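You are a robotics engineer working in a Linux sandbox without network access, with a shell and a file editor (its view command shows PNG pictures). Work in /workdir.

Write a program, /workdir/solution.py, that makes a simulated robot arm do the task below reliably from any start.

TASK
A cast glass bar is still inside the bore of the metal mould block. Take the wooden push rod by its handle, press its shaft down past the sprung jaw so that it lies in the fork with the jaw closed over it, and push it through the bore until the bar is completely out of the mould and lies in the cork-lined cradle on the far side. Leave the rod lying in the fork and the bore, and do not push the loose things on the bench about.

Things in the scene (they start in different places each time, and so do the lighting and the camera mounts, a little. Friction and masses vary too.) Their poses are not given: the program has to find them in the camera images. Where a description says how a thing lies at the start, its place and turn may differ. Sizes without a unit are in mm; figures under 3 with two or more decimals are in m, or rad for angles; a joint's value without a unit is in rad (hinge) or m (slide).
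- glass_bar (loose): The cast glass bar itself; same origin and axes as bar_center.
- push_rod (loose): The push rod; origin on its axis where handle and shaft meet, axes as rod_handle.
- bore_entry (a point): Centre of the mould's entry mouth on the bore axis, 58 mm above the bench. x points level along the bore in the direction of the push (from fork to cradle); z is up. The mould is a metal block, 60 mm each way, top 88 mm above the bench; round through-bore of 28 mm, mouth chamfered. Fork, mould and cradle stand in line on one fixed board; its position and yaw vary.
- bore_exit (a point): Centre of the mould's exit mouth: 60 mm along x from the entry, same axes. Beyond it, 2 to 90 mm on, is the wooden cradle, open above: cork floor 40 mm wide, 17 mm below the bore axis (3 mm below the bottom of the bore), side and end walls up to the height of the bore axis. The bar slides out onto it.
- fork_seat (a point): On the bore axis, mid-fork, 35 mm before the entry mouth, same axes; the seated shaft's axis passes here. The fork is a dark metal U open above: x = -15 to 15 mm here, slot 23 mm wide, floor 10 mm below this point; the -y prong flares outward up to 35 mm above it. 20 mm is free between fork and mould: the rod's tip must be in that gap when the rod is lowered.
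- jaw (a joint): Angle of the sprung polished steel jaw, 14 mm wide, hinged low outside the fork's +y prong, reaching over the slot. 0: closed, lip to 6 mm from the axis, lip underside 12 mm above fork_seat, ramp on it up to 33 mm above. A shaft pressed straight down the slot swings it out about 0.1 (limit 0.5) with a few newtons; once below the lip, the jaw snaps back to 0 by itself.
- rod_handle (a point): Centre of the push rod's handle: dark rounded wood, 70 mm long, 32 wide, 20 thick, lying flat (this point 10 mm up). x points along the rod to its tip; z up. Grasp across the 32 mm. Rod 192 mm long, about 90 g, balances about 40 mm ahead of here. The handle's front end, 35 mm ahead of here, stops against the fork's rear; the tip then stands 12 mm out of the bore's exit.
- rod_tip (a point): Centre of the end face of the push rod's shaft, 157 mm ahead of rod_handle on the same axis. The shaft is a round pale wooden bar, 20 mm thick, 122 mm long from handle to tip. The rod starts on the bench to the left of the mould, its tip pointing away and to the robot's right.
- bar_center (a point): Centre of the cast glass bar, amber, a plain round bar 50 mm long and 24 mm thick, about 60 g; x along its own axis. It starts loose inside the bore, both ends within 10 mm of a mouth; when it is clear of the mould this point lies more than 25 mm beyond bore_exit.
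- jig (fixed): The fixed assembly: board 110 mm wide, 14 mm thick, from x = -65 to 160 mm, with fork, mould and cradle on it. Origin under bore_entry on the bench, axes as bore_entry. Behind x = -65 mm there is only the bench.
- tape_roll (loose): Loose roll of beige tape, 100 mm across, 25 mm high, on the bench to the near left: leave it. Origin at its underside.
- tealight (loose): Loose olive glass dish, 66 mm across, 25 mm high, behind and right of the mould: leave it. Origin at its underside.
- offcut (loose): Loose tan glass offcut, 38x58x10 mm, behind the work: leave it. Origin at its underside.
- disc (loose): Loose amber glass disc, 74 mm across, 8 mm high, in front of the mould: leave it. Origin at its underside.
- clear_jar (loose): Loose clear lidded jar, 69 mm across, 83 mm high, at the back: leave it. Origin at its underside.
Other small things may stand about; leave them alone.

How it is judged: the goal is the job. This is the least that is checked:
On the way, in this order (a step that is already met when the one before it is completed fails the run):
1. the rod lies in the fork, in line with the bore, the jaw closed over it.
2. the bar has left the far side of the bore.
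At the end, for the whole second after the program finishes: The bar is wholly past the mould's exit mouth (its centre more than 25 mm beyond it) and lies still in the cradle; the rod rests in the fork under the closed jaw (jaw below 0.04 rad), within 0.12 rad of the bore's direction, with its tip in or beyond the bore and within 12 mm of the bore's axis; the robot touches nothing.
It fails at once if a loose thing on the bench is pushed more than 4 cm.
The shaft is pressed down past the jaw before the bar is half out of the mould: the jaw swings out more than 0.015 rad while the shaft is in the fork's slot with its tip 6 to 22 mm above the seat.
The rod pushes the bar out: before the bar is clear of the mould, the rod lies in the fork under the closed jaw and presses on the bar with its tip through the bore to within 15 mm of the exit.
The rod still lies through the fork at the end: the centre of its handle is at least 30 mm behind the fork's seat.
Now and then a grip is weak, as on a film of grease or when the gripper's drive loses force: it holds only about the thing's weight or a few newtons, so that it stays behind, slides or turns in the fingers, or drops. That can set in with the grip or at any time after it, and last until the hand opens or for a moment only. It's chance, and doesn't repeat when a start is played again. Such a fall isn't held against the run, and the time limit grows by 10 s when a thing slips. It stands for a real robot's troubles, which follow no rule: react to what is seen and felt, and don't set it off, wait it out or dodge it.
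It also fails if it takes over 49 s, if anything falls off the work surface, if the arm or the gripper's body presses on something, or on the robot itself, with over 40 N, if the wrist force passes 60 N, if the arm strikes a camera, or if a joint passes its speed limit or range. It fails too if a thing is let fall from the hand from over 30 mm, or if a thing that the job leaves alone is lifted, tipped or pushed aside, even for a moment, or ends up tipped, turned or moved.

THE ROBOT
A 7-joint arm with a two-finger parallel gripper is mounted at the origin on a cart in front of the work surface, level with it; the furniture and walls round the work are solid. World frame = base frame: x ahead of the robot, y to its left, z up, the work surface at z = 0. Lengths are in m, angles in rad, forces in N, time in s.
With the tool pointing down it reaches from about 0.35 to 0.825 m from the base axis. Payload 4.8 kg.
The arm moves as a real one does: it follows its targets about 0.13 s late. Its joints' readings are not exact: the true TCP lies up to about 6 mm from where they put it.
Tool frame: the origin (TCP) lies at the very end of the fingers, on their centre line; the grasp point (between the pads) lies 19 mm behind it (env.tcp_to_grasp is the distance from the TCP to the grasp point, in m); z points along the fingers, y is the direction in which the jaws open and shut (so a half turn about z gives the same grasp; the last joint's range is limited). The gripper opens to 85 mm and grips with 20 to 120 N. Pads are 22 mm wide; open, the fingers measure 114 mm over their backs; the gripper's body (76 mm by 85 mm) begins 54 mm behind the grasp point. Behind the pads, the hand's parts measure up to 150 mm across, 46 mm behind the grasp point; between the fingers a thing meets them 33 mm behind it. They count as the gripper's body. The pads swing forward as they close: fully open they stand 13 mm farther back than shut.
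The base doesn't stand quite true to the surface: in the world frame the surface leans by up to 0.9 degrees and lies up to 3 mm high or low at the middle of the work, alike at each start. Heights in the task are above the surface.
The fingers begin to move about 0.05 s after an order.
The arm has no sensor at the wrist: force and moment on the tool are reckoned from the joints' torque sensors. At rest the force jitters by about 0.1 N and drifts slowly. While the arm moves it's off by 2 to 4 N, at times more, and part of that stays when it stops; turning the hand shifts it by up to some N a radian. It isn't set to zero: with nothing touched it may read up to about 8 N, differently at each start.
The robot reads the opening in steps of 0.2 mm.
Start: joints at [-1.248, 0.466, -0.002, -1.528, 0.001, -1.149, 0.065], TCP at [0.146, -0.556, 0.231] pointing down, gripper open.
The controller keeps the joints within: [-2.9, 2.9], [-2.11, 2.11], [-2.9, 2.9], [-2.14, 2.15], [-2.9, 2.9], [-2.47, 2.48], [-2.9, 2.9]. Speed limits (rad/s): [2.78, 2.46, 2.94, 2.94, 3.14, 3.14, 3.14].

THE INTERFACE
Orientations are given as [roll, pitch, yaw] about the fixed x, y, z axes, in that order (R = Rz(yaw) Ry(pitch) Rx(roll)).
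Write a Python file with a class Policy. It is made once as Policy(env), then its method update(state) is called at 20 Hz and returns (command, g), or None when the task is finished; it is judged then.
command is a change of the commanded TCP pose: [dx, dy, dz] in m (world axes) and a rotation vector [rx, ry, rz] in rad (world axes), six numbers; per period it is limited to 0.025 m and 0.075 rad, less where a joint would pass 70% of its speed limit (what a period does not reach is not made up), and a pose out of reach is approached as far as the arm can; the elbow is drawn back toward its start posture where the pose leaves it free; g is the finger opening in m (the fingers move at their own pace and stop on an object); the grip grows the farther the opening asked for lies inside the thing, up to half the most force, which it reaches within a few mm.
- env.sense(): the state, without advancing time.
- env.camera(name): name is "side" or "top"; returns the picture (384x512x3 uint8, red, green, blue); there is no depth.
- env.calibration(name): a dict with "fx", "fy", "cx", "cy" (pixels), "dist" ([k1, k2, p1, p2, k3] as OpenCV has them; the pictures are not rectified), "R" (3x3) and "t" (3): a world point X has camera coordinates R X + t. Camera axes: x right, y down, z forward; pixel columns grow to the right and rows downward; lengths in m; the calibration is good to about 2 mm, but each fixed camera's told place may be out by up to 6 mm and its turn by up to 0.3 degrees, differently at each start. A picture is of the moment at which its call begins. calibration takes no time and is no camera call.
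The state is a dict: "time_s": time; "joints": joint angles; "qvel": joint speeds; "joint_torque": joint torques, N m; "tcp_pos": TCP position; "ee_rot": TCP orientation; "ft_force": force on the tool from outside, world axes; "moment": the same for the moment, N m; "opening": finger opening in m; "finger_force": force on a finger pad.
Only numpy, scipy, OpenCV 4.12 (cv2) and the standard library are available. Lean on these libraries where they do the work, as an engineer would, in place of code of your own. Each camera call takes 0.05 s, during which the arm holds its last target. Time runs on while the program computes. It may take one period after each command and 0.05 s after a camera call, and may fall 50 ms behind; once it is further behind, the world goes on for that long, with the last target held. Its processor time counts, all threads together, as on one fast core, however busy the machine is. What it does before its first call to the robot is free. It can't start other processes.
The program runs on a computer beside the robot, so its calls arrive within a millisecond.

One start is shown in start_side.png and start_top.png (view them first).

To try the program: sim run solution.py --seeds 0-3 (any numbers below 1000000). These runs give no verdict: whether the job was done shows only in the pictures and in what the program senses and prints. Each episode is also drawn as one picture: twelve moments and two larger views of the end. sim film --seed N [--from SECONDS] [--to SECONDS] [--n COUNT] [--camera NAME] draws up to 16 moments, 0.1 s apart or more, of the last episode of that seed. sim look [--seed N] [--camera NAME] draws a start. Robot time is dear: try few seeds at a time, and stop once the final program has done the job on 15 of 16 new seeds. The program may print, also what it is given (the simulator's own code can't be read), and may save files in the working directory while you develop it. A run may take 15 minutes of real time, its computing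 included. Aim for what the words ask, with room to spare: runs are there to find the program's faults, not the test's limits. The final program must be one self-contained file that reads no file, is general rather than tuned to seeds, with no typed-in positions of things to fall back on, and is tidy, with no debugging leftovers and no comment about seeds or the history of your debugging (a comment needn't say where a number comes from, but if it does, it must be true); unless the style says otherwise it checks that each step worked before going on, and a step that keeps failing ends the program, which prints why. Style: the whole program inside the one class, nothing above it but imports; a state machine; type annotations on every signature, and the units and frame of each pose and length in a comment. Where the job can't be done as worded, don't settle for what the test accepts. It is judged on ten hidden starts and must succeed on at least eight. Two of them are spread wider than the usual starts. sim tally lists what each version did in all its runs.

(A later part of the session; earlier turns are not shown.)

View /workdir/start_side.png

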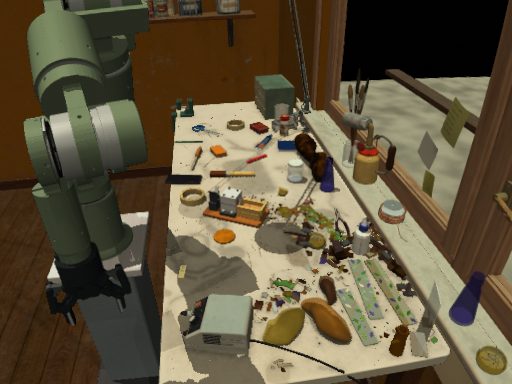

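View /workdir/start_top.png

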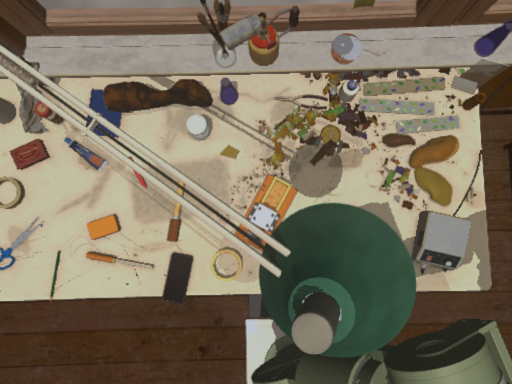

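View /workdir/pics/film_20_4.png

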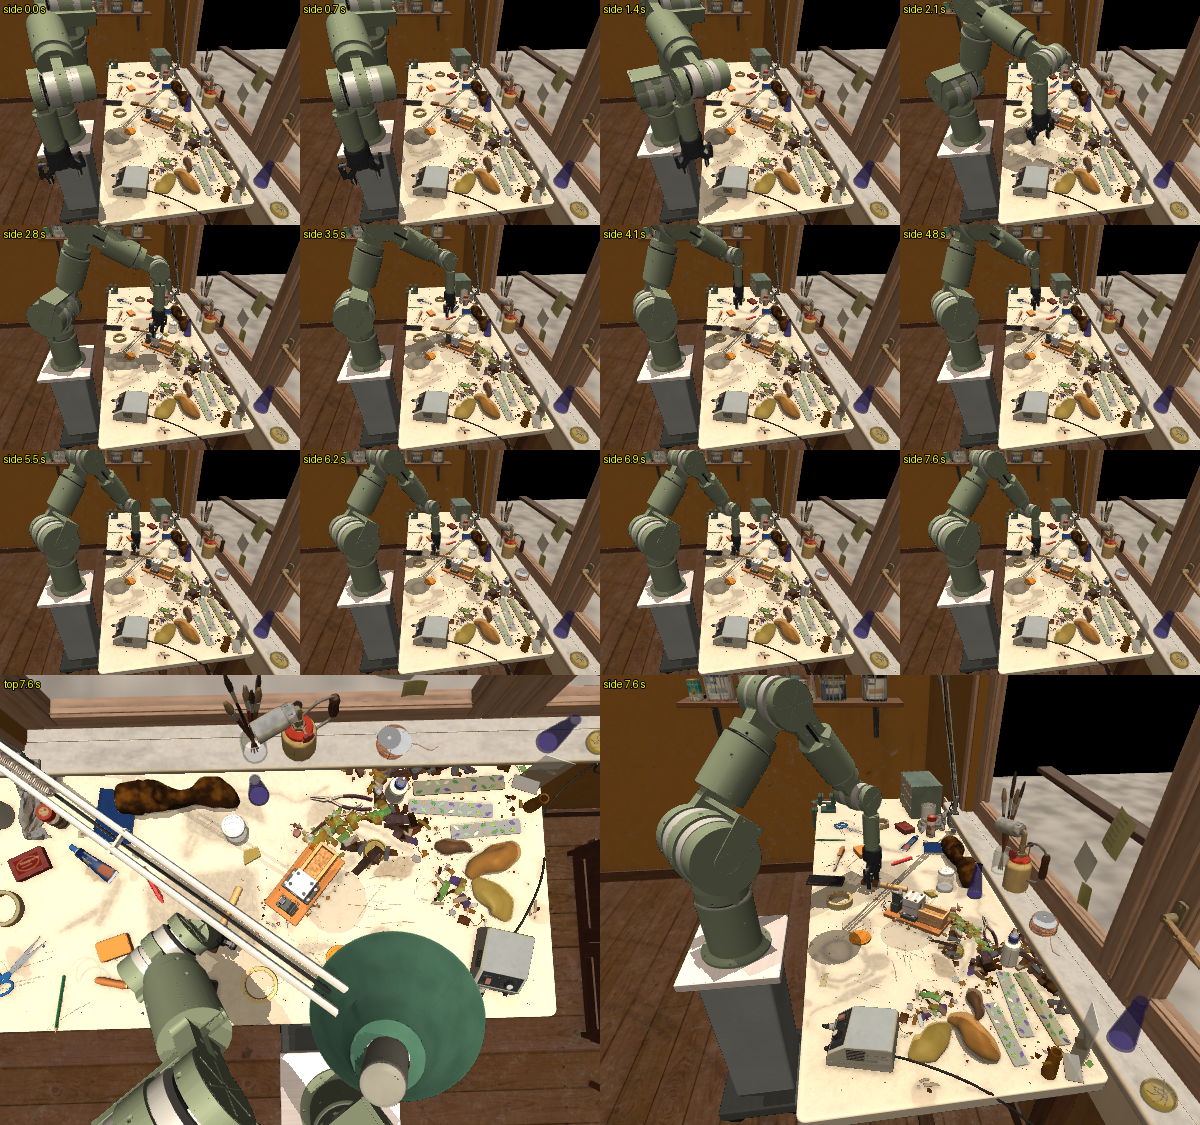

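```bash
cd /workdir; python3 -c "import matplotlib" ; cat > an.py <<'E'
import pickle,glob,numpy as np,cv2
from scipy.spatial.transform import Rotation as Ro
np.set_printoptions(precision=3,suppress=True,linewidth=200)
log,pics,cal=pickle.load(open(glob.glob('data/e*.pkl')[0],'rb'))
tag=np.array([l[0] for l in log]);t=np.array([l[1]['time_s'] for l in log])
R=np.array([Ro.from_euler('z',l[3][3]).as_matrix() for l in log])
F=np.einsum('nji,nj->ni',R,[l[1]['ft_force'] for l in log]);M=np.einsum('nji,nj->ni',R,[l[1]['moment'] for l in log])
T=np.array([l[1]['joint_torque'] for l in log])
for m in ((t>6)&(t<9.9),(t>13)&(t<16),(t>18)&(t<20)):
  A=np.c_[F[m],np.ones(m.sum())];c=np.linalg.lstsq(A,M[m],rcond=None)[0];print(c.T,(M[m]-A@c).std(0),T[m].std(0))
print(log[-1][1]['joints'])
m=(t>15.5)
for i in np.where(m)[0][::2]: print('%.2f'%t[i],tag[i],'%.1f'%(log[i][3][2]*1e3),F[i],M[i],T[i,4:], '%.3f'%(M[i,1]+0.15*F[i,0]))
ims=[cv2.resize(p[2][140:240,180:300,::-1],None,fx=4,fy=4,interpolation=cv2.INTER_CUBIC) for p in pics]+[cv2.resize(pics[-1][3][130:230,180:300,::-1],None,fx=4,fy=4,interpolation=cv2.INTER_CUBIC)]
cv2.imwrite('z.png',np.vstack([np.hstack(ims[:4]),np.hstack(ims[4:8])]))
E
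python3 an.py
```

View /workdir/z.png

```text
[[ 0.002  0.152 -0.034 -0.007]
 [-0.152 -0.     0.046  0.   ]
 [ 0.032 -0.046  0.     0.   ]] [0.008 0.009 0.005] [ 0.531 10.024  0.979  2.166  0.26   0.432  0.068]
[[ 0.004  0.14  -0.038 -0.065]
 [-0.15  -0.005  0.042  0.075]
 [ 0.03  -0.034  0.007  0.025]] [0.024 0.021 0.022] [15.607 36.963 14.401 13.887  6.791  3.681  0.702]
[[-0.004  0.148 -0.035 -0.056]
 [-0.151 -0.     0.053  0.096]
 [ 0.035 -0.045 -0.     0.005]] [0.012 0.017 0.009] [17.827 28.625 11.274  4.208  4.392  0.46   0.678]
[ 0.571  0.619 -0.085 -1.892  0.08  -0.633  1.127]
15.53 mtouch 94.6 [-0.339 -2.238 -1.146] [-0.341  0.089  0.097] [-8.537  6.546  0.793] 0.038
15.62 mtouch 93.7 [-0.872 -1.646 -0.313] [-0.284  0.19   0.044] [-8.646  6.492  0.773] 0.060
15.72 mtouch 92.6 [-0.823 -1.602 -0.261] [-0.264  0.204  0.044] [-8.671  6.488  0.75 ] 0.081
15.82 mtouch 91.4 [-1.341 -3.323  0.256] [-0.552  0.298  0.117] [-8.593  7.106  0.825] 0.097
15.93 mtouch 90.1 [-0.108 -2.299 -0.383] [-0.381  0.089  0.099] [-8.404  6.579  0.817] 0.073
16.02 mtouch 88.8 [-0.914 -2.026 -1.503] [-0.281  0.154  0.062] [-8.67   6.539  0.762] 0.017
16.12 mtouch 87.6 [-1.817 -1.875 -0.958] [-0.279  0.173  0.02 ] [-8.836  6.611  0.733] -0.099
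16.23 mtouch 86.5 [-3.494 -3.316  0.424] [-0.5    0.187  0.03 ] [-8.851  7.205  0.746] -0.337
16.32 mtouch 85.4 [-1.931 -5.054  2.309] [-0.766 -0.234  0.152] [-8.073  7.413  0.889] -0.524
16.43 mtouch 84.3 [-2.734 -3.695  5.478] [-0.587 -0.251  0.116] [-8.203  6.926  0.815] -0.661
16.52 mtouch 83.8 [-1.009 -1.061  3.53 ] [-0.146 -0.339  0.131] [-8.104  6.115  0.821] -0.490
16.62 mtouch 83.7 [-1.127 -0.57   3.483] [-0.077 -0.345  0.119] [-8.236  5.868  0.824] -0.514
16.73 mtouch 83.6 [-0.782 -0.479  3.77 ] [-0.055 -0.408  0.151] [-8.109  5.821  0.874] -0.525
16.82 mup 83.5 [-0.598 -0.983  3.68 ] [-0.127 -0.468  0.175] [-8.     5.897  0.874] -0.558
17.02 mup 83.5 [-1.011 -1.448  3.678] [-0.181 -0.453  0.194] [-8.067  4.846  0.884] -0.605
17.12 mup 83.5 [-2.466 -1.976  3.761] [-0.299 -0.171  0.152] [-8.449 -1.752  0.964] -0.541
17.23 mup 84.3 [ 1.657 -1.56   1.15 ] [-0.199 -0.716  0.203] [-7.503 -6.261  0.982] -0.468
17.32 mup 87.1 [-1.328 -1.007 -1.548] [-0.149  0.228  0.001] [-8.903 -4.956  0.704] 0.029
17.43 mup 90.0 [ 0.299 -1.123 -2.656] [-0.114 -0.096  0.061] [-8.488 -5.431  0.906] -0.051
17.52 mup 91.4 [-0.511  0.113 -2.692] [ 0.058  0.026 -0.014] [-8.759 -5.7    0.652] -0.051
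17.62 mup 91.5 [-0.818 -0.012 -2.693] [ 0.055  0.088 -0.033] [-8.902 -5.606  0.689] -0.035
17.82 back 91.6 [-0.288 -0.302 -2.019] [-0.004  0.029  0.001] [-8.7   -5.517  0.747] -0.014
17.93 back 91.8 [-0.647 -1.816 -2.419] [-0.225  0.094  0.048] [-8.436 -2.585  0.828] -0.003
18.02 back 92.2 [ 1.637 -3.088 -2.031] [-0.445 -0.203  0.178] [-6.604  4.591  0.939] 0.042
18.12 back 92.4 [ 1.453 -0.604 -1.048] [-0.148 -0.178  0.104] [-4.824  5.796  0.794] 0.040
18.23 back 92.3 [-1.152 -1.172 -2.534] [-0.131  0.114  0.026] [-3.927  6.219  0.704] -0.059
18.32 back 92.9 [ 0.983 -1.877 -2.947] [-0.23  -0.239  0.129] [-2.219  6.08   0.828] -0.091
18.43 back 93.2 [ 0.782 -1.924 -1.982] [-0.281 -0.123  0.118] [-1.309  6.217  0.818] -0.006
18.52 press 93.3 [ 0.166 -2.39  -2.377] [-0.306 -0.038  0.111] [-0.506  6.369  0.852] -0.013
18.73 press 93.3 [-1.048 -2.414 -2.513] [-0.326  0.139  0.069] [1.308 6.831 0.757] -0.018
18.82 press 92.8 [-1.737 -1.843 -1.807] [-0.278  0.283  0.035] [2.517 6.675 0.642] 0.022
18.93 press 91.1 [-1.255 -2.43   0.061] [-0.417  0.265  0.077] [4.362 6.868 0.546] 0.077
19.02 press 88.7 [ 0.012 -2.532 -1.249] [-0.404  0.01   0.129] [6.501 6.66  0.437] 0.012
19.12 press 86.3 [-1.73  -1.933 -2.288] [-0.267  0.241  0.037] [7.982 6.657 0.165] -0.019
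19.23 press 84.4 [-1.3   -1.59  -1.563] [-0.24   0.208  0.037] [ 5.932  6.496 -0.076] 0.013
19.32 press 83.0 [-0.528 -1.717 -2.114] [-0.216  0.084  0.049] [ 6.668  6.37  -0.353] 0.005
19.43 press 81.8 [-0.552 -2.287 -0.687] [-0.355  0.135  0.088] [ 6.689  6.633 -0.622] 0.052
19.52 press 80.6 [-1.009 -0.628 -0.466] [-0.109  0.223 -0.009] [ 6.397  6.212 -0.635] 0.071
19.62 press 79.0 [-2.091 -0.792 -1.22 ] [-0.129  0.362 -0.042] [ 6.166  6.433 -0.938] 0.048
19.73 press 77.2 [-1.167 -2.25  -1.103] [-0.339  0.217  0.067] [ 6.497  6.668 -0.709] 0.042
19.82 press 75.6 [-1.495 -2.498 -0.291] [-0.395  0.293  0.068] [ 6.517  6.831 -0.628] 0.068
19.93 press 74.0 [-3.131 -0.464 -0.384] [-0.105  0.557 -0.077] [ 5.915  6.484 -0.823] 0.088
20.02 press 72.6 [ 0.017 -1.73  -3.194] [-0.216 -0.069  0.08 ] [ 6.749  6.28  -0.77 ] -0.066
20.12 press 71.1 [-1.599 -2.046 -2.008] [-0.288  0.196  0.025] [ 6.411  6.631 -0.646] -0.044
20.23 press 69.6 [-0.729 -1.968  0.243] [-0.357  0.11  -0.013] [ 6.686  6.609 -0.788] 0.000
20.32 press 68.1 [ 0.556 -1.846 -0.627] [-0.311 -0.093  0.011] [ 6.893  6.331 -0.674] -0.009
20.43 press 66.6 [ 0.374 -0.78  -0.992] [-0.141 -0.041 -0.04 ] [ 6.756  6.038 -0.787] 0.015
20.52 press 65.1 [-0.85  -1.791 -0.962] [-0.297  0.163 -0.024] [ 6.535  6.559 -0.912] 0.035
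20.62 press 63.6 [-0.797 -2.79  -0.76 ] [-0.448  0.155  0.019] [ 6.649  6.842 -0.687] 0.035
20.73 press 62.1 [-1.381 -3.214 -0.874] [-0.518  0.229  0.01 ] [ 6.547  7.041 -0.783] 0.022
20.82 press 60.6 [-0.477 -3.447  0.891] [-0.611  0.193  0.057] [ 6.818  7.11  -0.61 ] 0.121
20.93 press 59.1 [-2.215 -2.907 -1.095] [-0.451  0.378 -0.023] [ 6.285  7.057 -0.83 ] 0.046
21.02 press 57.6 [-3.199 -3.028 -1.717] [-0.449  0.48  -0.047] [ 6.109  7.209 -0.762] 0.001
21.12 press 56.1 [-3.641 -4.138 -0.282] [-0.681  0.629 -0.002] [ 6.123  7.704 -0.766] 0.083
21.23 press 54.6 [-0.578 -3.557 -0.283] [-0.613  0.199  0.079] [ 6.811  7.133 -0.761] 0.112
21.32 press 53.1 [-1.252 -3.172 -1.135] [-0.508  0.283  0.041] [ 6.546  7.056 -0.653] 0.095
21.43 press 51.6 [-1.389 -1.464 -1.451] [-0.219  0.229  0.027] [ 6.473  6.475 -0.84 ] 0.021
21.52 press 50.1 [-2.238 -1.583 -0.726] [-0.267  0.397  0.009] [ 6.302  6.7   -0.683] 0.061
21.62 press 48.6 [-1.916 -0.671 -0.163] [-0.13   0.379 -0.027] [ 6.31   6.388 -0.804] 0.092
21.73 press 47.1 [-0.546 -1.546  1.454] [-0.3    0.191  0.051] [ 6.781  6.463 -0.586] 0.109
21.82 press 45.6 [-1.536 -1.64   4.108] [-0.309 -0.037  0.034] [ 6.868  6.471 -0.689] -0.267
21.93 press 44.3 [-2.43  -3.007  6.777] [-0.49  -0.292  0.065] [ 7.113  6.824 -0.805] -0.657
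22.02 press 42.9 [-2.762  0.948  6.909] [ 0.142 -0.283 -0.019] [ 6.902  5.486 -0.693] -0.697
22.12 press 41.5 [-0.625 -0.826  5.397] [-0.074 -0.597  0.177] [ 7.31   6.001 -0.704] -0.690
22.23 press 40.3 [-1.611  0.325  6.242] [ 0.065 -0.351  0.125] [ 7.237  5.424 -0.505] -0.593
22.32 press 39.9 [-0.872 -0.569  6.07 ] [-0.111 -0.634 -0.129] [ 7.077  5.777 -0.64 ] -0.764
22.43 press 39.9 [-0.956 -0.505  6.2  ] [-0.095 -0.598 -0.123] [ 7.149  5.871 -0.708] -0.741
22.52 press 39.9 [-0.91  -0.38   6.264] [-0.078 -0.622 -0.073] [ 7.149  5.936 -0.704] -0.759
Traceback (most recent call last):
  File "<string>", line 1, in <module>
    import matplotlib
ModuleNotFoundError: No module named 'matplotlib'
```

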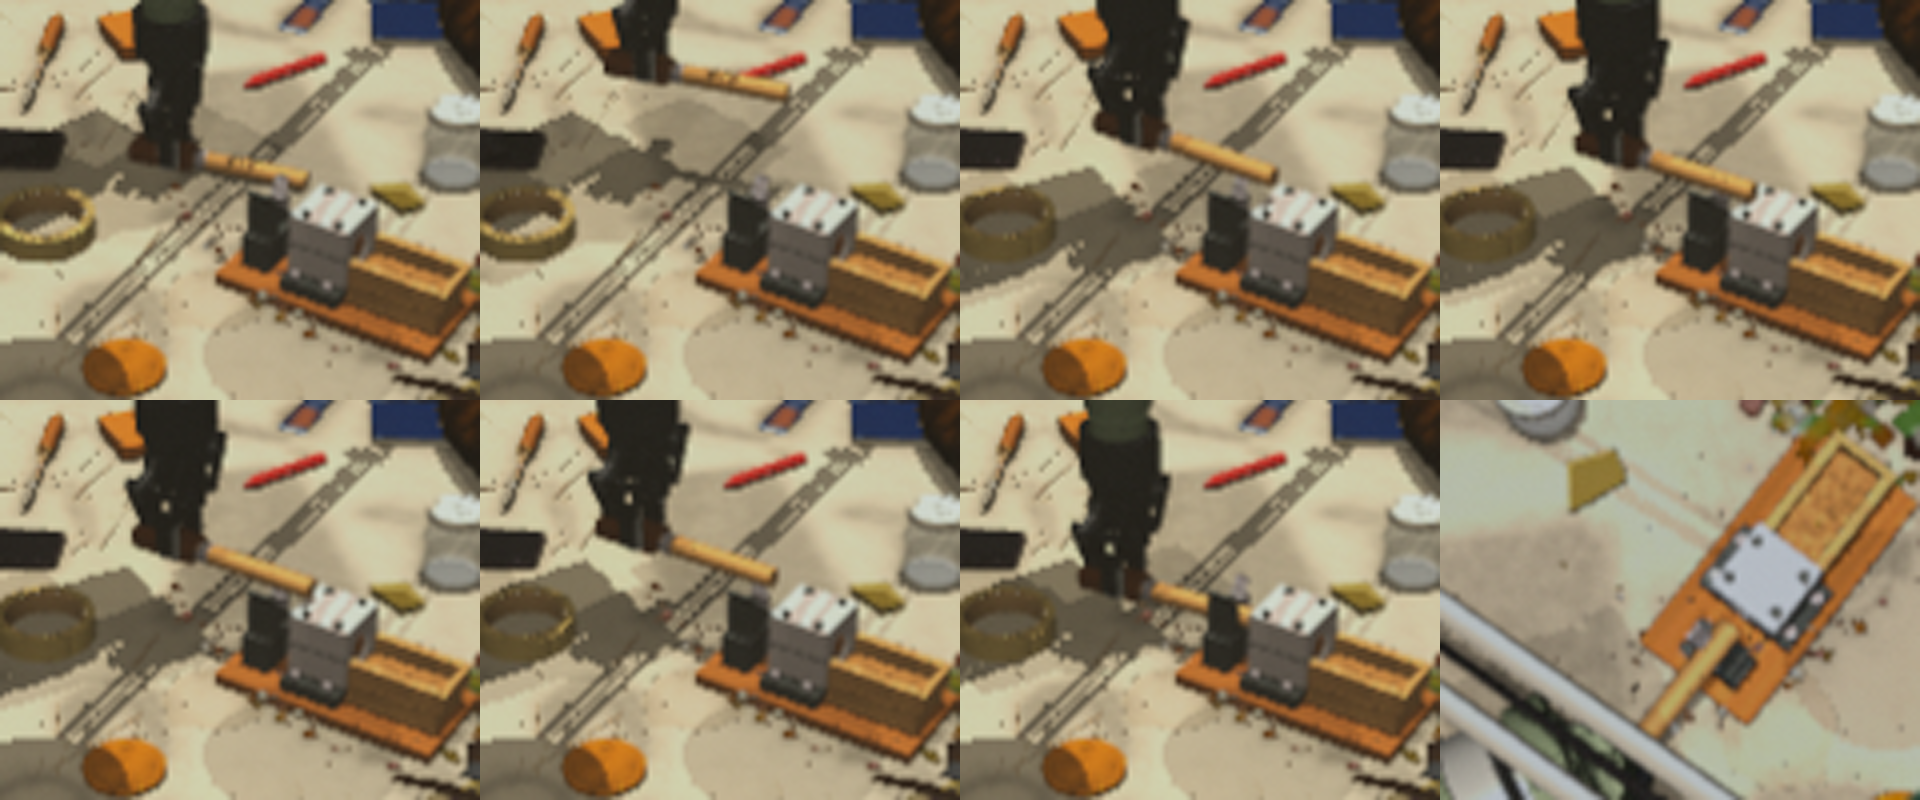

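```bash
cd /workdir; cat > solution.py <<'E'
from typing import Any, Generator, Optional

import cv2
import numpy as np
from scipy.spatial.transform import Rotation


class Policy:
    """Takes the push rod, presses it into the fork and pushes the glass bar out of the mould.

    A state machine: each state is a generator that yields one hand target per period and returns
    the name of the next state.

    Units are m, rad, s, N and N m. A pose is [x, y, z, yaw, pitch] (positive pitch lowers +x).
    Frames:
      arm   the world as the joint readings give it;
      seen  the world as the side camera gives it, bench at z = 0; arm = seen + self.shift;
      jig   origin on the bench under the bore's entry, x along the push, z up;
      rod   origin at the handle's centre, x toward the tip, z up;
      hand  origin at the TCP, x along the held rod, z up the fingers.
    """

    State = Generator[np.ndarray, None, str]
    Motion = Generator[np.ndarray, None, Any]
    Patches = list[tuple[np.ndarray, int, float]]  # points (m, model frame), colour class, weight
    Edges = tuple[np.ndarray, np.ndarray]  # points (m) and unit tangents, model frame

    DT = 0.05  # s, control period
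    MAX_FAILURES = 3  # of one step

    # Jig parts as boxes (x0, x1, y0, y1, z0, z1); m, jig frame.
    BOARD = (-0.065, 0.160, -0.055, 0.055, 0.0, 0.014)
    MOULD = (0.0, 0.060, -0.030, 0.030, 0.014, 0.088)
    CRADLE = (0.062, 0.157, -0.028, 0.028, 0.014, 0.058)
    FORK = (-0.050, -0.020, -0.028, 0.022, 0.014, 0.048)
    PRONG = (-0.050, -0.020, -0.024, -0.012, 0.048, 0.092)
    SOLIDS = np.array([BOARD, MOULD, CRADLE, FORK, PRONG])
    BORE_Z = 0.058  # m, jig frame: the bore's axis
    SEAT_X = -0.035  # m, jig frame: middle of the fork
    GAP_X = -0.010  # m, jig frame: the rod's tip while it is lowered
    STOP_X = 0.072  # m, jig frame: the rod's tip when the handle meets the fork
    CARRY_Z = 0.118  # m above the bench: the rod's axis, clear of fork and mould

    TIP_X = 0.157  # m, rod frame
    RADIUS = 0.010  # m, of the shaft; also half the handle's thickness
    GRIP = np.array([0.010, 0.0, -0.007])  # m, rod frame: where the TCP is put
    OPEN = 0.068  # m, finger opening round the handle
    SWING = 0.0075  # m, how far the fingertips stand behind the TCP at that opening
    HAND_DROP = 0.15  # m below the moment's reference point: there the moment is least noisy
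    CREEP = 0.007  # m/s, speed at which the stiff arm may meet something
    PARK = np.array([0.30, 0.47, 0.22, -0.6, 0.0])  # hand pose, arm frame: out of both views

    ZOOM = 2  # magnification of the undistorted pictures
    WOOD, PLAIN, DARK, BROWN, PALE = range(5)  # colour classes
    # Ranges of an edge fit for a thing that lies flat: rows of pose changes (m, rad).
    FLAT = np.array([[0.012, 0, 0, 0, 0], [0, 0.014, 0, 0, 0], [0, 0, 0, 0.14, 0]])

    def __init__(self, env: Any) -> None:
        cv2.setNumThreads(1)
        self.env = env
        self.cameras = {name: self._camera(name) for name in ("side", "top")}
        self.sensed = env.sense()
        self.target = self._hand()  # commanded hand pose, arm frame
        self.opening = self.OPEN  # m, commanded
        self.jig: Optional[np.ndarray] = None  # pose, seen frame
        self.rod = np.zeros(5)  # pose of the loose rod, arm frame
        self.home: Optional[np.ndarray] = None  # hand pose, arm frame, of the first grasp
        self.shift = np.zeros(3)  # m, from the seen frame to the arm frame
        self.grip = self.GRIP.copy()  # m, rod frame: where the TCP is
        self.droop = 0.0  # rad, pitch of the rod in the hand
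        self.holding = False
        self.failures: dict[str, int] = {}
        self.states = {
            "LOOK": self._look, "REACH": self._reach, "GRASP": self._grasp, "LIFT": self._lift,
            "ALIGN": self._align, "PRESS": self._press, "PUSH": self._push,
            "RELEASE": self._release, "VERIFY": self._verify, "PUT_DOWN": self._put_down,
            "PARK": self._park,
        }
        self._enter("LOOK")

    def update(self, state: dict) -> Optional[tuple[np.ndarray, float]]:
        self.sensed = state
        if self.holding and state["opening"] < 0.012:
            self.holding = False
            self._enter(self._retry("the rod left the hand", "PARK"))
        while self.name in self.states:
            try:
                target = next(self.steps)
            except StopIteration as end:
                self._enter(end.value)
                continue
            turn = Rotation.from_matrix(self._rot(target) @ self._rot(self.target).T)
            command = np.r_[target[:3] - self.target[:3], turn.as_rotvec()]
            self.target = target.copy()
            return command, self.opening
        return None

    def _enter(self, name: str) -> None:
        self.name = name
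        if name in self.states:
            self.steps = self.states[name]()

    def _retry(self, why: str, recovery: str) -> str:
        """Counts a failure of the present step and names the state to go on with."""
        count = self.failures[self.name] = self.failures.get(self.name, 0) + 1
        if count >= self.MAX_FAILURES:
            print(f"Giving up: {self.name} failed {count} times, last because {why}.")
            return "FAILED"
        print(f"{self.name}: {why}; going on with {recovery}.")
        return recovery

    # ------------------------------------------------------------------ states

    def _look(self) -> State:
        """Finds the jig (once) and the loose rod."""
        yield self.target
        side, top = self._view("side"), self._view("top")
        if self.jig is None:
            jig, quality = self._find_jig(side)
            if quality < 0.65:
                return self._retry("the jig is not to be seen", "LOOK")
            self.jig = jig
            above, quality = self._find_jig(top, jig)
            if quality > 0.75 and abs(above[3] - jig[3]) < 0.04:
                self.jig[3] = (jig[3] + above[3]) / 2
        rod, quality = self._find_rod(side)
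        if quality < 0.6:
            return self._retry("the rod is not to be seen", "LOOK")
        above, quality = self._find_rod(top, rod)
        if quality > 0.65 and abs(above[3] - rod[3]) < 0.1:
            self.shift[:2] = 0.65 * (above - rod)[:2]
            rod[3] = (rod[3] + above[3]) / 2
        self.rod = rod + np.r_[self.shift, 0, 0]
        return "REACH"

    def _reach(self) -> State:
        """Brings the open fingers down round the handle and feels for the bench."""
        self.grip, self.droop, self.opening = self.GRIP.copy(), 0.0, self.OPEN
        goal = self._hand_for(self.rod)
        azimuth = np.arctan2(goal[1], goal[0])
        goal[3] = azimuth + self._wrap(goal[3] - azimuth)
        yield from self._swing(np.r_[goal[:2], 0.2, goal[3:]])
        expected = self.shift[2] - self.SWING  # m, arm frame: TCP height when the fingers touch
        touched = yield from self._lower(expected + 0.011, expected - 0.016)
        height = self._hand()[2]
        self.target[2] = self.target[2]
        yield np.r_[self.target[:2], height + 0.001, self.target[3:]]
        if not touched or height > expected + 0.014:
            return self._retry("the fingers did not reach the bench", "PARK")
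        self.shift[2] = height + self.SWING
        self.rod[2] = self.shift[2] + self.RADIUS
        yield from self._move(np.r_[goal[:2], self.rod[2] + self.GRIP[2], goal[3:]], 0.05, 0.4)
        return "GRASP"

    def _grasp(self) -> State:
        """Closes the fingers on the handle."""
        for self.opening in np.r_[np.linspace(0.062, 0.038, 5), np.linspace(0.035, 0.024, 6)]:
            yield self.target
        self.opening = 0.0
        yield from self._wait(0.15)
        if not self._gripping():
            return self._retry("the handle is not firmly between the fingers", "PARK")
        hand = self._hand()
        self.grip[2] = self._local(self.rod, hand[:3])[2]
        if self.home is None:
            self.home = hand
        self.holding = True
        return "LIFT"

    def _lift(self) -> State:
        """Raises the rod and checks that it came along."""
        goal = self._held(self.target)
        goal[2] = self.shift[2] + self.CARRY_Z
        yield from self._move(self._hand_for(goal), 0.25)
        yield from self._wait(0.15)
        if not self._sight_held_rod():
            return self._retry("the rod slipped as it was lifted", "PUT_DOWN")
        return "ALIGN"

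    def _align(self) -> State:
        """Carries the rod over the fork and corrects its place by sight."""
        for _ in range(4):
            yield from self._move(self._hand_for(self._in_line(self.GAP_X, self.CARRY_Z)), 0.25)
            yield from self._wait(0.2)
            before = self._hand_for(self._in_line(self.GAP_X, self.CARRY_Z))
            if not self._sight_held_rod():
                break
            after = self._hand_for(self._in_line(self.GAP_X, self.CARRY_Z))
            if np.linalg.norm((after - before)[:3]) < 0.003:
                yield from self._move(after, 0.05, 0.2)
                return "PRESS"
        return self._retry("the rod slipped on the way to the fork", "PUT_DOWN")

    def _press(self) -> State:
        """Lowers the shaft past the jaw to the fork's floor, yielding sideways to the prongs."""
        across = self._rot(self.jig)[:, 1]
        seat = self._hand_for(self._in_line(self.GAP_X, self.BORE_Z))[2]  # m, arm frame
        free, speed, felt = [], 0.0, False
        for _ in range(int(7.0 / self.DT)):
            above = self._hand()[2] - seat
            if above > 0.045 or len(free) < 3:
                free.append(self._load()[1])
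            _, pitch, yaw = self._load()[1] - np.median(free[-8:], axis=0)
            felt = above < 0.008 and pitch < -0.3
            if felt or above < -0.007:
                break
            speed = min(speed + 0.006, np.interp(above, [0.008, 0.03, 0.045], [0.012, 0.025, 0.04]))
            if pitch < -0.5 or abs(yaw) > 0.7:
                speed = 0.002
            slide = np.clip(0.03 * self._beyond(yaw, 0.2), -0.012, 0.012)
            yield self.target + self.DT * np.r_[slide * across - [0, 0, speed], 0, 0]
        else:
            return self._retry("the shaft did not go down into the fork", "PUT_DOWN")
        if felt:
            self.shift[2] += above + 0.001
        height = self._hand_for(self._in_line(self.GAP_X, self.BORE_Z + 0.0005))[2]
        yield from self._move(np.r_[self.target[:2], height, self.target[3:]], 0.05, 0.1)
        yield from self._wait(0.2)
        if not self._sight_held_rod(0.07):
            return self._retry("the rod slipped as it was pressed down", "PUT_DOWN")
        seat = self._local(self._jig(), self._place(self._held(self._hand()), [0.132, 0, 0]))
        if abs(seat[1]) > 0.007 or abs(seat[2] - self.BORE_Z) > 0.007:
            return self._retry("the shaft does not lie in the fork", "PUT_DOWN")
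        return "PUSH"

    def _push(self) -> State:
        """Pushes along the bore until the handle meets the fork, yielding across the bore."""
        axes = self._rot(self.jig)
        rest, speed = self._load()[0], 0.0
        force = np.zeros(3)  # N, jig axes, smoothed
        for _ in range(int(8.0 / self.DT)):
            tip = self._local(self._jig(), self._tip(self._held(self._hand())))[0]
            now = self._load()[0] - rest
            force += 0.4 * (now - force)
            if now[0] < -9.0 or tip > self.STOP_X + 0.006:
                break
            lead = self._local(self._jig(), self._tip(self._held(self.target)))[0]
            limit = self.CREEP + 3.0 * max(self.STOP_X - 0.007 - lead, 0.0)
            speed = min(speed + 0.005, 0.015 if tip < 0.003 else 0.045, limit)
            give = np.clip(0.0012 * self._beyond(force[1:], 3.5), -0.006, 0.006)
            yield self.target + self.DT * np.r_[axes @ np.r_[speed, give], 0, 0]
        yield np.r_[self._hand()[:3] - 0.001 * axes[:, 0], self.target[3:]]
        yield from self._wait(0.2)
        if tip < 0.015:
            return self._retry("the tip did not enter the bore", "PUT_DOWN")
        return "RELEASE"

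    def _release(self) -> State:
        """Lets go of the handle and rises clear of it."""
        self.holding = False
        for self.opening in np.linspace(0.029, 0.056, 8):
            yield self.target
        yield from self._move(self.target + [0, 0, 0.1, 0, 0], 0.2)
        yield from self._wait(0.15)
        return "VERIFY"

    def _verify(self) -> State:
        """Checks by sight that the rod is home and the bar lies in the cradle."""
        yield self.target
        self._view("side"), self._view("top")
        return "DONE"

    def _put_down(self) -> State:
        yield self.target
        return "FAILED"

    def _park(self) -> State:
        """Opens the hand and takes the arm out of the cameras' way."""
        self.opening = self.OPEN
        yield from self._wait(0.3)
        yield from self._move(np.r_[self.target[:2], self.PARK[2], self.target[3:]], 0.3)
        yield from self._swing(self.PARK)
        return "LOOK"

    # ------------------------------------------------------------------ motion and touch

    def _wait(self, seconds: float) -> Motion:
        for _ in range(round(seconds / self.DT)):
            yield self.target

    def _profile(self, seconds: float, ramp: float) -> np.ndarray:
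        """Progress from 0 to 1 per period: steady for `seconds`, smoothed over `ramp` s."""
        window = np.hanning(round(ramp / self.DT) + 2)[1:-1]
        progress = np.convolve(np.ones(int(seconds / self.DT) + 1), window).cumsum()
        return progress / progress[-1]

    def _move(self, goal: np.ndarray, speed: float, ramp: float = 0.6) -> Motion:
        """Straight move to a hand pose (arm frame) at up to `speed` m/s and 1 rad/s."""
        start = self.target.copy()
        way = goal - start
        seconds = max(np.linalg.norm(way[:3]) / speed, np.linalg.norm(way[3:]))
        for share in self._profile(seconds, ramp):
            yield start + share * way

    def _swing(self, goal: np.ndarray) -> Motion:
        """Fast move round the base to a hand pose (arm frame)."""
        start, end = (np.r_[np.hypot(*p[:2]), np.arctan2(p[1], p[0]), p[2:]]
                      for p in (self.target, goal))
        way = end - start
        length = np.linalg.norm(way[:3] * [1, max(start[0], end[0]), 1])
        for share in self._profile(max(length / 0.45, np.linalg.norm(way[3:])), 0.7):
            radius, azimuth, *rest = start + share * way
            yield np.r_[radius * np.cos(azimuth), radius * np.sin(azimuth), rest]

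    def _lower(self, slow: float, lowest: float) -> Motion:
        """Descends, creeping from TCP height `slow` to `lowest` (m, arm frame); True on contact."""
        speed, free = 0.0, []
        while self.target[2] > lowest:
            free.append(self.sensed["ft_force"][2])
            if self.sensed["finger_force"] > 2.0 or free[-1] - np.median(free[-12:]) > 9.0:
                return True
            speed = min(speed + 0.035, 0.25, self.CREEP + 3.5 * max(self.target[2] - slow, 0.0))
            yield self.target - [0, 0, speed * self.DT, 0, 0]
        return False

    def _load(self) -> tuple[np.ndarray, np.ndarray]:
        """Force (N) on the hand and moment (N m) about its middle, in jig axes, not zeroed."""
        axes = self._rot(self.jig)
        force, moment = self.sensed["ft_force"] @ axes, self.sensed["moment"] @ axes
        return force, moment + np.cross([0, 0, self.HAND_DROP], force)

    def _gripping(self) -> bool:
        return 0.027 < self.sensed["opening"] < 0.036 and self.sensed["finger_force"] > 25.0

    @staticmethod
    def _beyond(value: Any, band: float) -> Any:
        """The part of a value that lies outside +-band."""
        return value - np.clip(value, -band, band)

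    # ------------------------------------------------------------------ frames

    @staticmethod
    def _wrap(angle: float) -> float:
        return (angle + np.pi) % (2 * np.pi) - np.pi

    @staticmethod
    def _rot(pose: np.ndarray) -> np.ndarray:
        return Rotation.from_euler("ZY", pose[3:]).as_matrix()

    def _place(self, pose: np.ndarray, points: Any) -> np.ndarray:
        """Points (m) from the frame of a pose into the frame that the pose is given in."""
        return np.asarray(points) @ self._rot(pose).T + pose[:3]

    def _local(self, pose: np.ndarray, points: np.ndarray) -> np.ndarray:
        """The inverse of _place."""
        return (points - pose[:3]) @ self._rot(pose)

    def _tip(self, rod: np.ndarray) -> np.ndarray:
        return self._place(rod, [self.TIP_X, 0, 0])

    def _hand(self) -> np.ndarray:
        """Measured hand pose, arm frame."""
        x_axis = Rotation.from_euler("xyz", self.sensed["ee_rot"]).as_matrix()[:, 0]
        return np.r_[self.sensed["tcp_pos"], np.arctan2(x_axis[1], x_axis[0]), -np.arcsin(x_axis[2])]

    def _jig(self) -> np.ndarray:
        """Jig pose, arm frame."""
        return self.jig + np.r_[self.shift, 0, 0]

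    def _held(self, hand: np.ndarray) -> np.ndarray:
        """Pose of the held rod for a hand pose, both in the arm frame."""
        turned = hand + [0, 0, 0, 0, self.droop]
        return np.r_[self._place(turned, -self.grip), turned[3:]]

    def _hand_for(self, rod: np.ndarray) -> np.ndarray:
        """The inverse of _held."""
        return np.r_[self._place(rod, self.grip), rod[3], rod[4] - self.droop]

    def _in_line(self, tip_x: float, height: float) -> np.ndarray:
        """Rod pose (arm frame) parallel to the bore, with its tip at (tip_x, 0, height), jig frame."""
        return np.r_[self._place(self._jig(), [tip_x - self.TIP_X, 0, height]), self.jig[3], 0]

    # ------------------------------------------------------------------ finding things

    def _find_jig(self, view: dict, near: Optional[np.ndarray] = None) -> tuple[np.ndarray, float]:
        """Jig pose in a view's own world frame, and how well its colours match (0 to 1)."""
        patches = self._jig_patches()
        if near is None:
            middle = np.array([0.55, 0.1, 0, 0, 0])  # pose, seen frame: centre of the search
            near, _ = self._search(view, patches, self._turned(middle, np.pi, 0.15), 0.27, 0.012)
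        patches = self._visible(view, patches, near, near)
        pose, quality = self._search(view, patches, self._turned(near, 0.2, 0.025), 0.024, 0.002)
        return self._refine(view, pose, self._jig_edges(), self.FLAT, pose)[0], quality

    def _find_rod(self, view: dict, near: Optional[np.ndarray] = None) -> tuple[np.ndarray, float]:
        """Pose of the rod lying on the bench in a view's own world frame, and its colour match."""
        patches = self._rod_patches()
        if near is None:
            middle = np.array([0.52, 0.28, self.RADIUS, 0, 0])  # pose, seen frame
            near, _ = self._search(view, patches, self._turned(middle, np.pi, 0.1), 0.28, 0.01)
        patches = self._visible(view, patches, near, self.jig)
        pose, quality = self._search(view, patches, self._turned(near, 0.16, 0.02), 0.028, 0.002)
        return self._refine(view, pose, self._rod_edges(view, pose), self.FLAT, self.jig)[0], quality

    def _sight_held_rod(self, slack: float = 0.045) -> bool:
        """Measures the held rod in the side view and updates self.shift and self.droop.

        The pads fix the rod's yaw and the height of the handle; what is left to fit is its place
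        and its pitch. A change of pitch under `slack` rad is noise. False if the grip has failed.
        """
        self.sensed = self.env.sense()
        expected, gripping = self._held(self._hand()), self._gripping()
        view = self._view("side")
        near = expected - np.r_[self.shift, 0, 0]
        patches = self._visible(view, self._rod_patches(held=True), near, self.jig)
        tilts = [near + [0, 0, 0, 0, tilt] for tilt in np.linspace(-0.15, 0.15, 7)]
        pose, _ = self._search(view, patches, tilts, 0.026, 0.002)
        free = np.array([[0.012, 0, 0, 0, 0], [0, 0.014, 0, 0, 0], [0, 0, 0, 0, 0.14]])
        pose, _ = self._refine(view, pose, self._rod_edges(view, pose, held=True), free, self.jig)
        shaft = [patch for patch in patches if patch[1] == self.PALE]
        _, quality = self._search(view, shaft, [pose], 0.0, 1.0)
        tilt = pose[4] - near[4]
        self.note("sight", q=quality, tilt=tilt, d=(pose - near)[:3] * 1e3)
        if not gripping or quality < 0.6 or abs(self.droop + tilt) > 0.15:
            return False
        if abs(tilt) > slack:
            self.droop += tilt
            expected = self._held(self._hand())
        middle = [0.1, 0, 0]  # m, rod frame: the middle of the shaft
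        held, sighted = self._place(expected, middle), self._place(pose, middle)
        ray = sighted - view["eye"]
        sighted += ray * (held[2] - self.shift[2] - sighted[2]) / ray[2]
        self.shift[:2] = (held - sighted)[:2]
        return True

    def note(self, *a, **k): pass

    # ------------------------------------------------------------------ models

    @staticmethod
    def _grid(xs: Any, ys: Any, zs: Any, step: float) -> np.ndarray:
        """Points about `step` m apart; each coordinate is a value or a (from, to) range in m."""
        axes = [np.linspace(np.min(a), np.max(a), round(np.ptp(a) / step) + 1) for a in (xs, ys, zs)]
        return np.stack(np.meshgrid(*axes, indexing="ij"), -1).reshape(-1, 3)

    def _jig_patches(self) -> Patches:
        grid = self._grid
        board = np.vstack([grid((-0.058, 0.153), y, 0.014, 0.015) for y in (-0.049, 0.049)]
                          + [grid(-0.058, (-0.035, 0.035), 0.014, 0.015)])
        bench = np.vstack([grid((-0.065, 0.16), -0.065, 0.0, 0.025),
                           grid((-0.065, 0.16), 0.07, 0.014, 0.025),
                           grid(-0.078, (-0.05, 0.05), 0.01, 0.025),
                           grid(0.172, (-0.05, 0.05), 0.0, 0.025)])
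        mould = np.vstack([grid((0.006, 0.054), (-0.024, 0.024), 0.088, 0.024),
                           grid((0.006, 0.054), -0.03, (0.03, 0.07), 0.024)])
        cradle = grid((0.07, 0.15), (-0.022, 0.022), 0.058, 0.022)
        fork = grid((-0.043, -0.027), -0.028, (0.022, 0.07), 0.016)
        return [(board, self.WOOD, 1.0), (cradle, self.PALE, 1.0), (mould, self.PLAIN, 1.0),
                (fork, self.DARK, 0.5), (bench, self.PLAIN, 1.0)]

    def _rod_patches(self, held: bool = False) -> Patches:
        grid = self._grid
        handle = grid((-0.028, -0.015 if held else 0.026), (-0.007, 0.007), 0.005, 0.013)
        shaft = grid((0.055, 0.151), 0.0, 0.0, 0.008)
        ends = [[-0.05, 0, 0], [0.041, 0, 0], [0.172, 0, 0]]  # the middle one is the metal ferrule
        around = np.vstack([grid((-0.03, 0.15), y, 0.0, 0.03) for y in (-0.033, 0.033)] + [ends])
        return [(handle, self.BROWN, 0.5 if held else 1.0), (shaft, self.PALE, 1.0),
                (around, self.PLAIN, 1.0)]

    @staticmethod
    def _edges(lines: list) -> Edges:
        """Points about 4 mm apart on lines given by their ends (m)."""
        points, tangents = [], []
        for a, b in np.array(lines):
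            length = np.linalg.norm(b - a)
            count = max(int(length / 0.004), 3)
            points.append(np.linspace(a, b, count + 2)[1:-1])
            tangents.append(np.tile((b - a) / length, (count, 1)))
        return np.vstack(points), np.vstack(tangents)

    def _jig_edges(self) -> Edges:
        x0, x1, y0, _, _, top = self.MOULD
        lines = [((x, y0, 0.025), (x, y0, top)) for x in (x0, x1)]
        for x0, x1, y0, y1, _, top in (self.BOARD, self.MOULD, self.CRADLE):
            corners = [(x0, y0, top), (x1, y0, top), (x1, y1, top), (x0, y1, top)]
            lines += zip(corners, corners[1:] + corners[:1])
        return self._edges(lines)

    def _rod_edges(self, view: dict, rod: np.ndarray, held: bool = False) -> Edges:
        """The rod's outline from a view's eye, and the rim of its ferrule."""
        eye, x = self._local(rod, view["eye"]), np.array([1.0, 0, 0])
        flank = np.cross(x, eye) / np.linalg.norm(eye[1:])
        front = np.cross(flank, x)
        corner = np.sign(flank) * [0, 0.009, 0.003] + 0.007 * flank  # of the rounded handle
        lines = [((-0.035, -0.012, 0.008), (-0.035, 0.012, 0.008))] * 2
        for sign in (-1, 1):
            lines.append([at * x + sign * self.RADIUS * flank for at in (0.052, 0.155)])
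            lines.append([at * x + sign * corner for at in (-0.03, -0.015 if held else 0.03)])
        for at, facing in ((0.047, 1), (self.TIP_X, np.sign(self.TIP_X - eye[0]))):
            arc = [at * x + self.RADIUS * (np.sin(a) * flank + facing * np.cos(a) * front)
                   for a in np.linspace(-0.9, 0.9, 4)]
            lines += zip(arc, arc[1:])
        return self._edges(lines)

    # ------------------------------------------------------------------ pictures

    def _camera(self, name: str) -> dict:
        """Pinhole model and resampling maps for an enlarged, undistorted crop of the work area."""
        told = self.env.calibration(name)
        matrix = np.array([[told["fx"], 0, told["cx"]], [0, told["fy"], told["cy"]], [0, 0, 1]])
        placing = np.c_[told["R"], told["t"]]
        zoomed = np.diag([self.ZOOM, self.ZOOM, 1.0]) @ matrix
        area = self._grid((0.2, 0.85), (-0.25, 0.65), (0.0, 0.15), 0.15)  # m, world frame
        pixels = self._project({"P": zoomed @ placing}, area)
        zoomed[:2, 2] -= pixels.min(0)
        size = tuple(int(n) for n in np.ptp(pixels, axis=0))
        maps = cv2.initUndistortRectifyMap(matrix, np.asarray(told["dist"]), None, zoomed, size,
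                                           cv2.CV_32FC1)
        return {"P": zoomed @ placing, "eye": -placing[:, :3].T @ placing[:, 3], "maps": maps}

    def _view(self, name: str) -> dict:
        """A new picture, scaled so that the bench is white, with a map of each colour class."""
        camera = self.cameras[name]
        rgb = cv2.remap(self.env.camera(name), *camera["maps"], cv2.INTER_CUBIC).astype(np.float32)
        if "white" not in camera:
            area = self._grid((0.35, 0.75), (-0.1, 0.45), 0.0, 0.01)  # m, world frame
            bench = self._sample(rgb, self._project(camera, area)[None])[0]
            camera["white"] = np.median(bench[bench.sum(1) > np.median(bench.sum(1))], axis=0)
            camera["black"] = np.percentile(rgb[::3, ::3].min(2), 0.5)
        rgb = np.maximum(rgb - camera["black"], 0) / (camera["white"] - camera["black"])
        red, green, blue = cv2.split(cv2.log(rgb + 0.05))
        wood = self._ramp(red - blue, 0.2, 0.5) * self._ramp(red - green, -0.05, 0.08)
        dark = self._ramp(green, -0.7, -1.1)
        brown = wood * dark * self._ramp(red - green, 0.15, 0.35)
        pale = wood * self._ramp(red - green, 0.55, 0.4)
        classes = [cv2.GaussianBlur(c, (0, 0), self.ZOOM)
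                   for c in (wood, 1 - wood, dark * (1 - wood), brown, pale)]
        return {**camera, "rgb": rgb, "classes": classes}

    @staticmethod
    def _ramp(values: np.ndarray, zero: float, one: float) -> np.ndarray:
        return np.clip((values - zero) / (one - zero), 0, 1)

    @staticmethod
    def _project(view: dict, points: np.ndarray) -> np.ndarray:
        """Pixels of points (m, the view's own world frame)."""
        scaled = points @ view["P"][:, :3].T + view["P"][:, 3]
        return scaled[..., :2] / scaled[..., 2:]

    @staticmethod
    def _sample(image: np.ndarray, pixels: np.ndarray) -> np.ndarray:
        return cv2.remap(image, pixels.astype(np.float32), None, cv2.INTER_LINEAR)

    def _unhidden(self, view: dict, jig: np.ndarray, points: np.ndarray) -> np.ndarray:
        """Which points (m, in the frame that the jig's pose is given in) the jig does not hide."""
        start = self._local(jig, points)[:, None]
        ray = self._local(jig, view["eye"]) - start
        ray /= np.linalg.norm(ray, axis=-1, keepdims=True)
        low, high = (self.SOLIDS[:, 0::2] - start) / ray, (self.SOLIDS[:, 1::2] - start) / ray
        inside = np.maximum(low, high).min(-1) - np.maximum(np.minimum(low, high).max(-1), 0)
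        return (inside < 0.002).all(1)

    def _visible(self, view: dict, patches: Patches, pose: np.ndarray, jig: np.ndarray) -> Patches:
        kept = [(points[self._unhidden(view, jig, self._place(pose, points))], colour, weight)
                for points, colour, weight in patches]
        return [patch for patch in kept if len(patch[0])]

    @staticmethod
    def _turned(pose: np.ndarray, reach: float, step: float) -> list[np.ndarray]:
        return [pose + [0, 0, 0, turn, 0] for turn in np.arange(-reach, reach + step / 2, step)]

    def _search(self, view: dict, patches: Patches, poses: list[np.ndarray], reach: float,
                step: float) -> tuple[np.ndarray, float]:
        """The best colour match (pose, 0 to 1) among poses, each moved level by up to `reach` m."""
        moves = self._grid((-reach, reach), (-reach, reach), 0.0, step)
        lens, offset = view["P"][:, :3], view["P"][:, 3:]
        moved = (lens @ moves.T).astype(np.float32)[:, None]
        scores = np.zeros((len(poses), len(moves)))
        for row, pose in zip(scores, poses):
            for points, colour, weight in patches:
                placed = lens @ self._place(pose, points).T + offset
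                u, v, w = placed.astype(np.float32)[..., None] + moved
                matches = cv2.remap(view["classes"][colour], u / w, v / w, cv2.INTER_LINEAR)
                row += weight * matches.mean(0)
        i, j = np.unravel_index(scores.argmax(), scores.shape)
        total = sum(weight for _, _, weight in patches)
        return poses[i] + np.r_[moves[j], 0, 0], scores[i, j] / max(total, 1.0)

    def _refine(self, view: dict, pose: np.ndarray, edges: Edges, free: np.ndarray,
                jig: np.ndarray) -> tuple[np.ndarray, float]:
        """The pose within +-`free` whose edges lie on the most contrast, and that contrast."""
        shown = self._unhidden(view, jig, self._place(pose, edges[0]))
        if not shown.any():
            return pose, 0.0
        points, tangents = edges[0][shown], edges[1][shown]
        trials = self._grid((-1, 1), (-1, 1), (-1, 1), 0.1).astype(np.float32)
        rows = np.tile(np.arange(len(points), dtype=np.float32), (len(trials), 1))
        across = np.linspace(-16, 16, 129)[:, None]  # pixels along an edge's normal, 4 samples each
        for span in (free, 0.2 * free):
            pixels = self._project(view, self._place(pose, points))
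            along = self._project(view, self._place(pose, points + 0.001 * tangents)) - pixels
            normals = along[:, ::-1] * [1, -1] / np.linalg.norm(along, axis=1, keepdims=True)
            strips = self._sample(view["rgb"], pixels[:, None] + across * normals[:, None])
            contrast = np.linalg.norm(strips[:, 10:] - strips[:, :-10], axis=2)
            contrast /= contrast + 0.4
            slides = [((self._project(view, self._place(pose + change, points)) - pixels)
                       * normals).sum(1) for change in span]
            columns = 4 * trials @ np.float32(slides) + (contrast.shape[1] - 1) / 2
            scores = cv2.remap(contrast, columns, rows, cv2.INTER_LINEAR).mean(1)
            pose = pose + trials[scores.argmax()] @ span
        return pose, float(scores.max())
E
cat > dbg.py <<'E'

import pickle, os
np.set_printoptions(precision=3,suppress=True,linewidth=200)
Base=Policy
class Rec:
    def __init__(s,env): s.e=env; s.pics=[]; s.p=None
    def sense(s): return s.e.sense()
    def calibration(s,n): return s.e.calibration(n)
    def camera(s,n):
        st=s.e.sense(); im=s.e.camera(n); s.pics.append((n,s.p.name,st,im,s.p.shift.copy())); return im
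class Policy(Base):
    def __init__(s,env):
        s.log=[]; r=Rec(env); r.p=s; s.name=''; s.id='%d'%(abs(env.calibration('top')['t'][0])*1e7); print('ID',s.id); super().__init__(r)
    def note(s,*a,**k): print('   ',*a,*['%s=%s'%(n,np.round(v,3)) for n,v in k.items()])
    def _enter(s,name):
        x=''
        if s.jig is not None:
            x='tip %s shift %s'%(np.round(s._local(s._jig(),s._tip(s._held(s._hand())))*1e3,1),np.round(s.shift*1e3,1))
            L=[l for l in s.log if l[0]==s.name and l[1]['time_s']>=s.t0]
            if L: x+=' maxF %.0f ff %.0f'%(max(np.linalg.norm(l[1]['ft_force']) for l in L),s.sensed['finger_force'])
        s.t0=s.sensed['time_s']
        print('%.2f'%s.sensed['time_s'],name,x); super()._enter(name)
    def save(s):
        pickle.dump(dict(log=s.log,pics=s.env.pics,jig=s.jig,cal={n:s.env.calibration(n) for n in('side','top')}),open('data/r%s.pkl'%s.id,'wb'))
    def update(s,st):
        s.sensed=st
        s.log.append((s.name,st,s.target.copy(),s._hand(),s._load() if s.jig is not None else None,s._local(s._jig(),s._tip(s._held(s._hand()))) if s.jig is not None else None))
        r=super().update(st)
        if r is None or (np.linalg.norm(st['ft_force'])>45): s.save()
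        return r
E
cat > go.sh <<'E'
cat solution.py dbg.py $2 > dev.py; sim run dev.py --seeds $1 > run.log; cat run.log | grep -v 'drawn\|printed\| ID '
python3 - <<'P'
import re,os
for m in re.finditer(r'seed (\d+): [^\n]*\n[^\n]*\n[^\n]*\n\s*ID (\d+)',open('run.log').read()):
    if os.path.exists('data/r%s.pkl'%m[2]): os.replace('data/r%s.pkl'%m[2],'data/run%s.pkl'%m[1])
P
E
sed -i '/self.target\[2\] = self.target\[2\]/d' solution.py; bash go.sh 0-3
```

```text
seed 0: ran (15.82 s, 0.53 s of it while the program computed)
  peaks (forces smoothed over 0.04 s; joint_speed as a share of its limit): {'wrist_N': 19.76, 'joint_speed': 0.24}
    0.00 LOOK 
    0.05 REACH tip [ 608.  -724.1  237.4] shift [ 5.7 -5.9  0. ] maxF 4 ff 0
    8.53 GRASP tip [-124.7   21.4    7.3] shift [ 5.7 -5.9 -1.8] maxF 19 ff 0
    9.22 LIFT tip [-125.    22.8   10. ] shift [ 5.7 -5.9 -1.8] maxF 8 ff 59
        sight q=0.929 tilt=0.008 d=[ 3.2 -0.6  0. ]
    10.38 ALIGN tip [-120.7   23.8  120.5] shift [ 2.6 -3.7 -1.8] maxF 8 ff 59
        sight q=0.652 tilt=0.081 d=[ 20.24 -28.8    0.  ]
        sight q=0.948 tilt=-0.07 d=[-17.44  24.8    0.  ]
        sight q=0.949 tilt=-0.003 d=[ 1.44 -3.2   0.  ]
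        sight q=0.673 tilt=0.129 d=[16.08 -7.12  0.  ]
    ALIGN: the rod slipped on the way to the fork; going on with PUT_DOWN.
    14.43 PUT_DOWN tip [  4.6   9.2 100.3] shift [-17.1  11.7  -1.8] maxF 8 ff 59
    14.53 FAILED tip [  4.7   9.  100.3] shift [-17.1  11.7  -1.8] maxF 5 ff 59
seed 1: ran (15.9 s, 0.5 s of it while the program computed)
  peaks (forces smoothed over 0.04 s; joint_speed as a share of its limit): {'wrist_N': 21.08, 'joint_speed': 0.24}
    0.00 LOOK 
    0.05 REACH tip [ 114.4 -831.8  237.4] shift [-5.8 10.9  0. ] maxF 4 ff 0
    8.30 GRASP tip [ 84.6 167.4   7.9] shift [-5.8 10.9 -3.9] maxF 26 ff 0
    9.00 LIFT tip [ 85.3 168.5  10.4] shift [-5.8 10.9 -3.9] maxF 9 ff 59
        sight q=0.962 tilt=0.014 d=[-0.64  2.12  0.  ]
    10.15 ALIGN tip [ 84.2 166.9 120.1] shift [-4.6 11.3 -3.9] maxF 18 ff 59
        sight q=0.933 tilt=0.037 d=[-6.56 11.4   0.  ]
        sight q=0.925 tilt=0.051 d=[-0.08  8.8   0.  ]
        sight q=0.94 tilt=-0.066 d=[  0.4  -12.64   0.  ]
        sight q=0.931 tilt=0.059 d=[-0.32 11.72  0.  ]
    ALIGN: the rod slipped on the way to the fork; going on with PUT_DOWN.
    14.50 PUT_DOWN tip [-15.4   7.3 109.2] shift [ 2.6 -1.5 -3.9] maxF 6 ff 59
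    14.60 FAILED tip [-15.6   7.3 109.1] shift [ 2.6 -1.5 -3.9] maxF 3 ff 59
seed 2: ran (16.47 s, 0.42 s of it while the program computed)
  peaks (forces smoothed over 0.04 s; joint_speed as a share of its limit): {'wrist_N': 15.07, 'joint_speed': 0.23}
    0.00 LOOK 
    0.05 REACH tip [ 427.4 -690.   237.4] shift [ 2.9 -9.1  0. ] maxF 3 ff 0
    8.53 GRASP tip [-261.6  132.7    7.4] shift [ 2.9 -9.1 -1.9] maxF 16 ff 0
    9.22 LIFT tip [-261.7  134.1   10. ] shift [ 2.9 -9.1 -1.9] maxF 6 ff 59
        sight q=0.921 tilt=0.028 d=[5.44 7.4  0.  ]
    10.38 ALIGN tip [-261.8  138.6  120.3] shift [ -2.  -11.   -1.9] maxF 9 ff 59
        sight q=0.881 tilt=0.05 d=[ 12.56 -16.2    0.  ]
        sight q=0.974 tilt=-0.034 d=[-8.4 10.   0. ]
        sight q=0.886 tilt=0.003 d=[  8.08 -12.8    0.  ]
        sight q=0.973 tilt=-0.031 d=[-7.68  7.44  0.  ]
    ALIGN: the rod slipped on the way to the fork; going on with PUT_DOWN.
    15.07 PUT_DOWN tip [-23.8   1.7 118.6] shift [-7.4 -8.9 -1.9] maxF 7 ff 59
    15.18 FAILED tip [-23.6   0.2 118.2] shift [-7.4 -8.9 -1.9] maxF 4 ff 59
seed 3: ran (22.68 s, 0.68 s of it while the program computed)
  peaks (forces smoothed over 0.04 s; joint_speed as a share of its limit): {'wrist_N': 24.33, 'joint_speed': 0.24}
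    0.00 LOOK 
    0.05 REACH tip [ 400.1 -809.8  237.4] shift [-2.6  5.4  0. ] maxF 3 ff 0
    8.56 GRASP tip [  3.3 246.4   7.9] shift [-2.6  5.4 -2.5] maxF 29 ff 0
    9.26 LIFT tip [  3.5 247.8  10.4] shift [-2.6  5.4 -2.5] maxF 7 ff 31
        sight q=0.914 tilt=0.078 d=[-2.8 -1.8  0. ]
    10.41 ALIGN tip [  3.2 242.3 108.7] shift [ 0.7  8.5 -2.5] maxF 4 ff 65
        sight q=0.951 tilt=-0.005 d=[0.88 1.08 0.  ]
    12.38 PRESS tip [-10.2   1.1 118.3] shift [-0.2  6.5 -2.5] maxF 3 ff 65
        sight q=0.859 tilt=-0.027 d=[1.52 0.48 0.  ]
    15.58 PUSH tip [-11.8   3.2  56.4] shift [-1.8  1.6 -1.4] maxF 5 ff 66
    19.63 RELEASE tip [70.3  3.6 57.6] shift [-1.8  1.6 -1.4] maxF 16 ff 66
    21.23 VERIFY tip [ 69.6   3.6 159.4] shift [-1.8  1.6 -1.4] maxF 8 ff 0
    21.28 DONE tip [ 69.6   3.4 159.2] shift [-1.8  1.6 -1.4] maxF 2 ff 0
4 run
```

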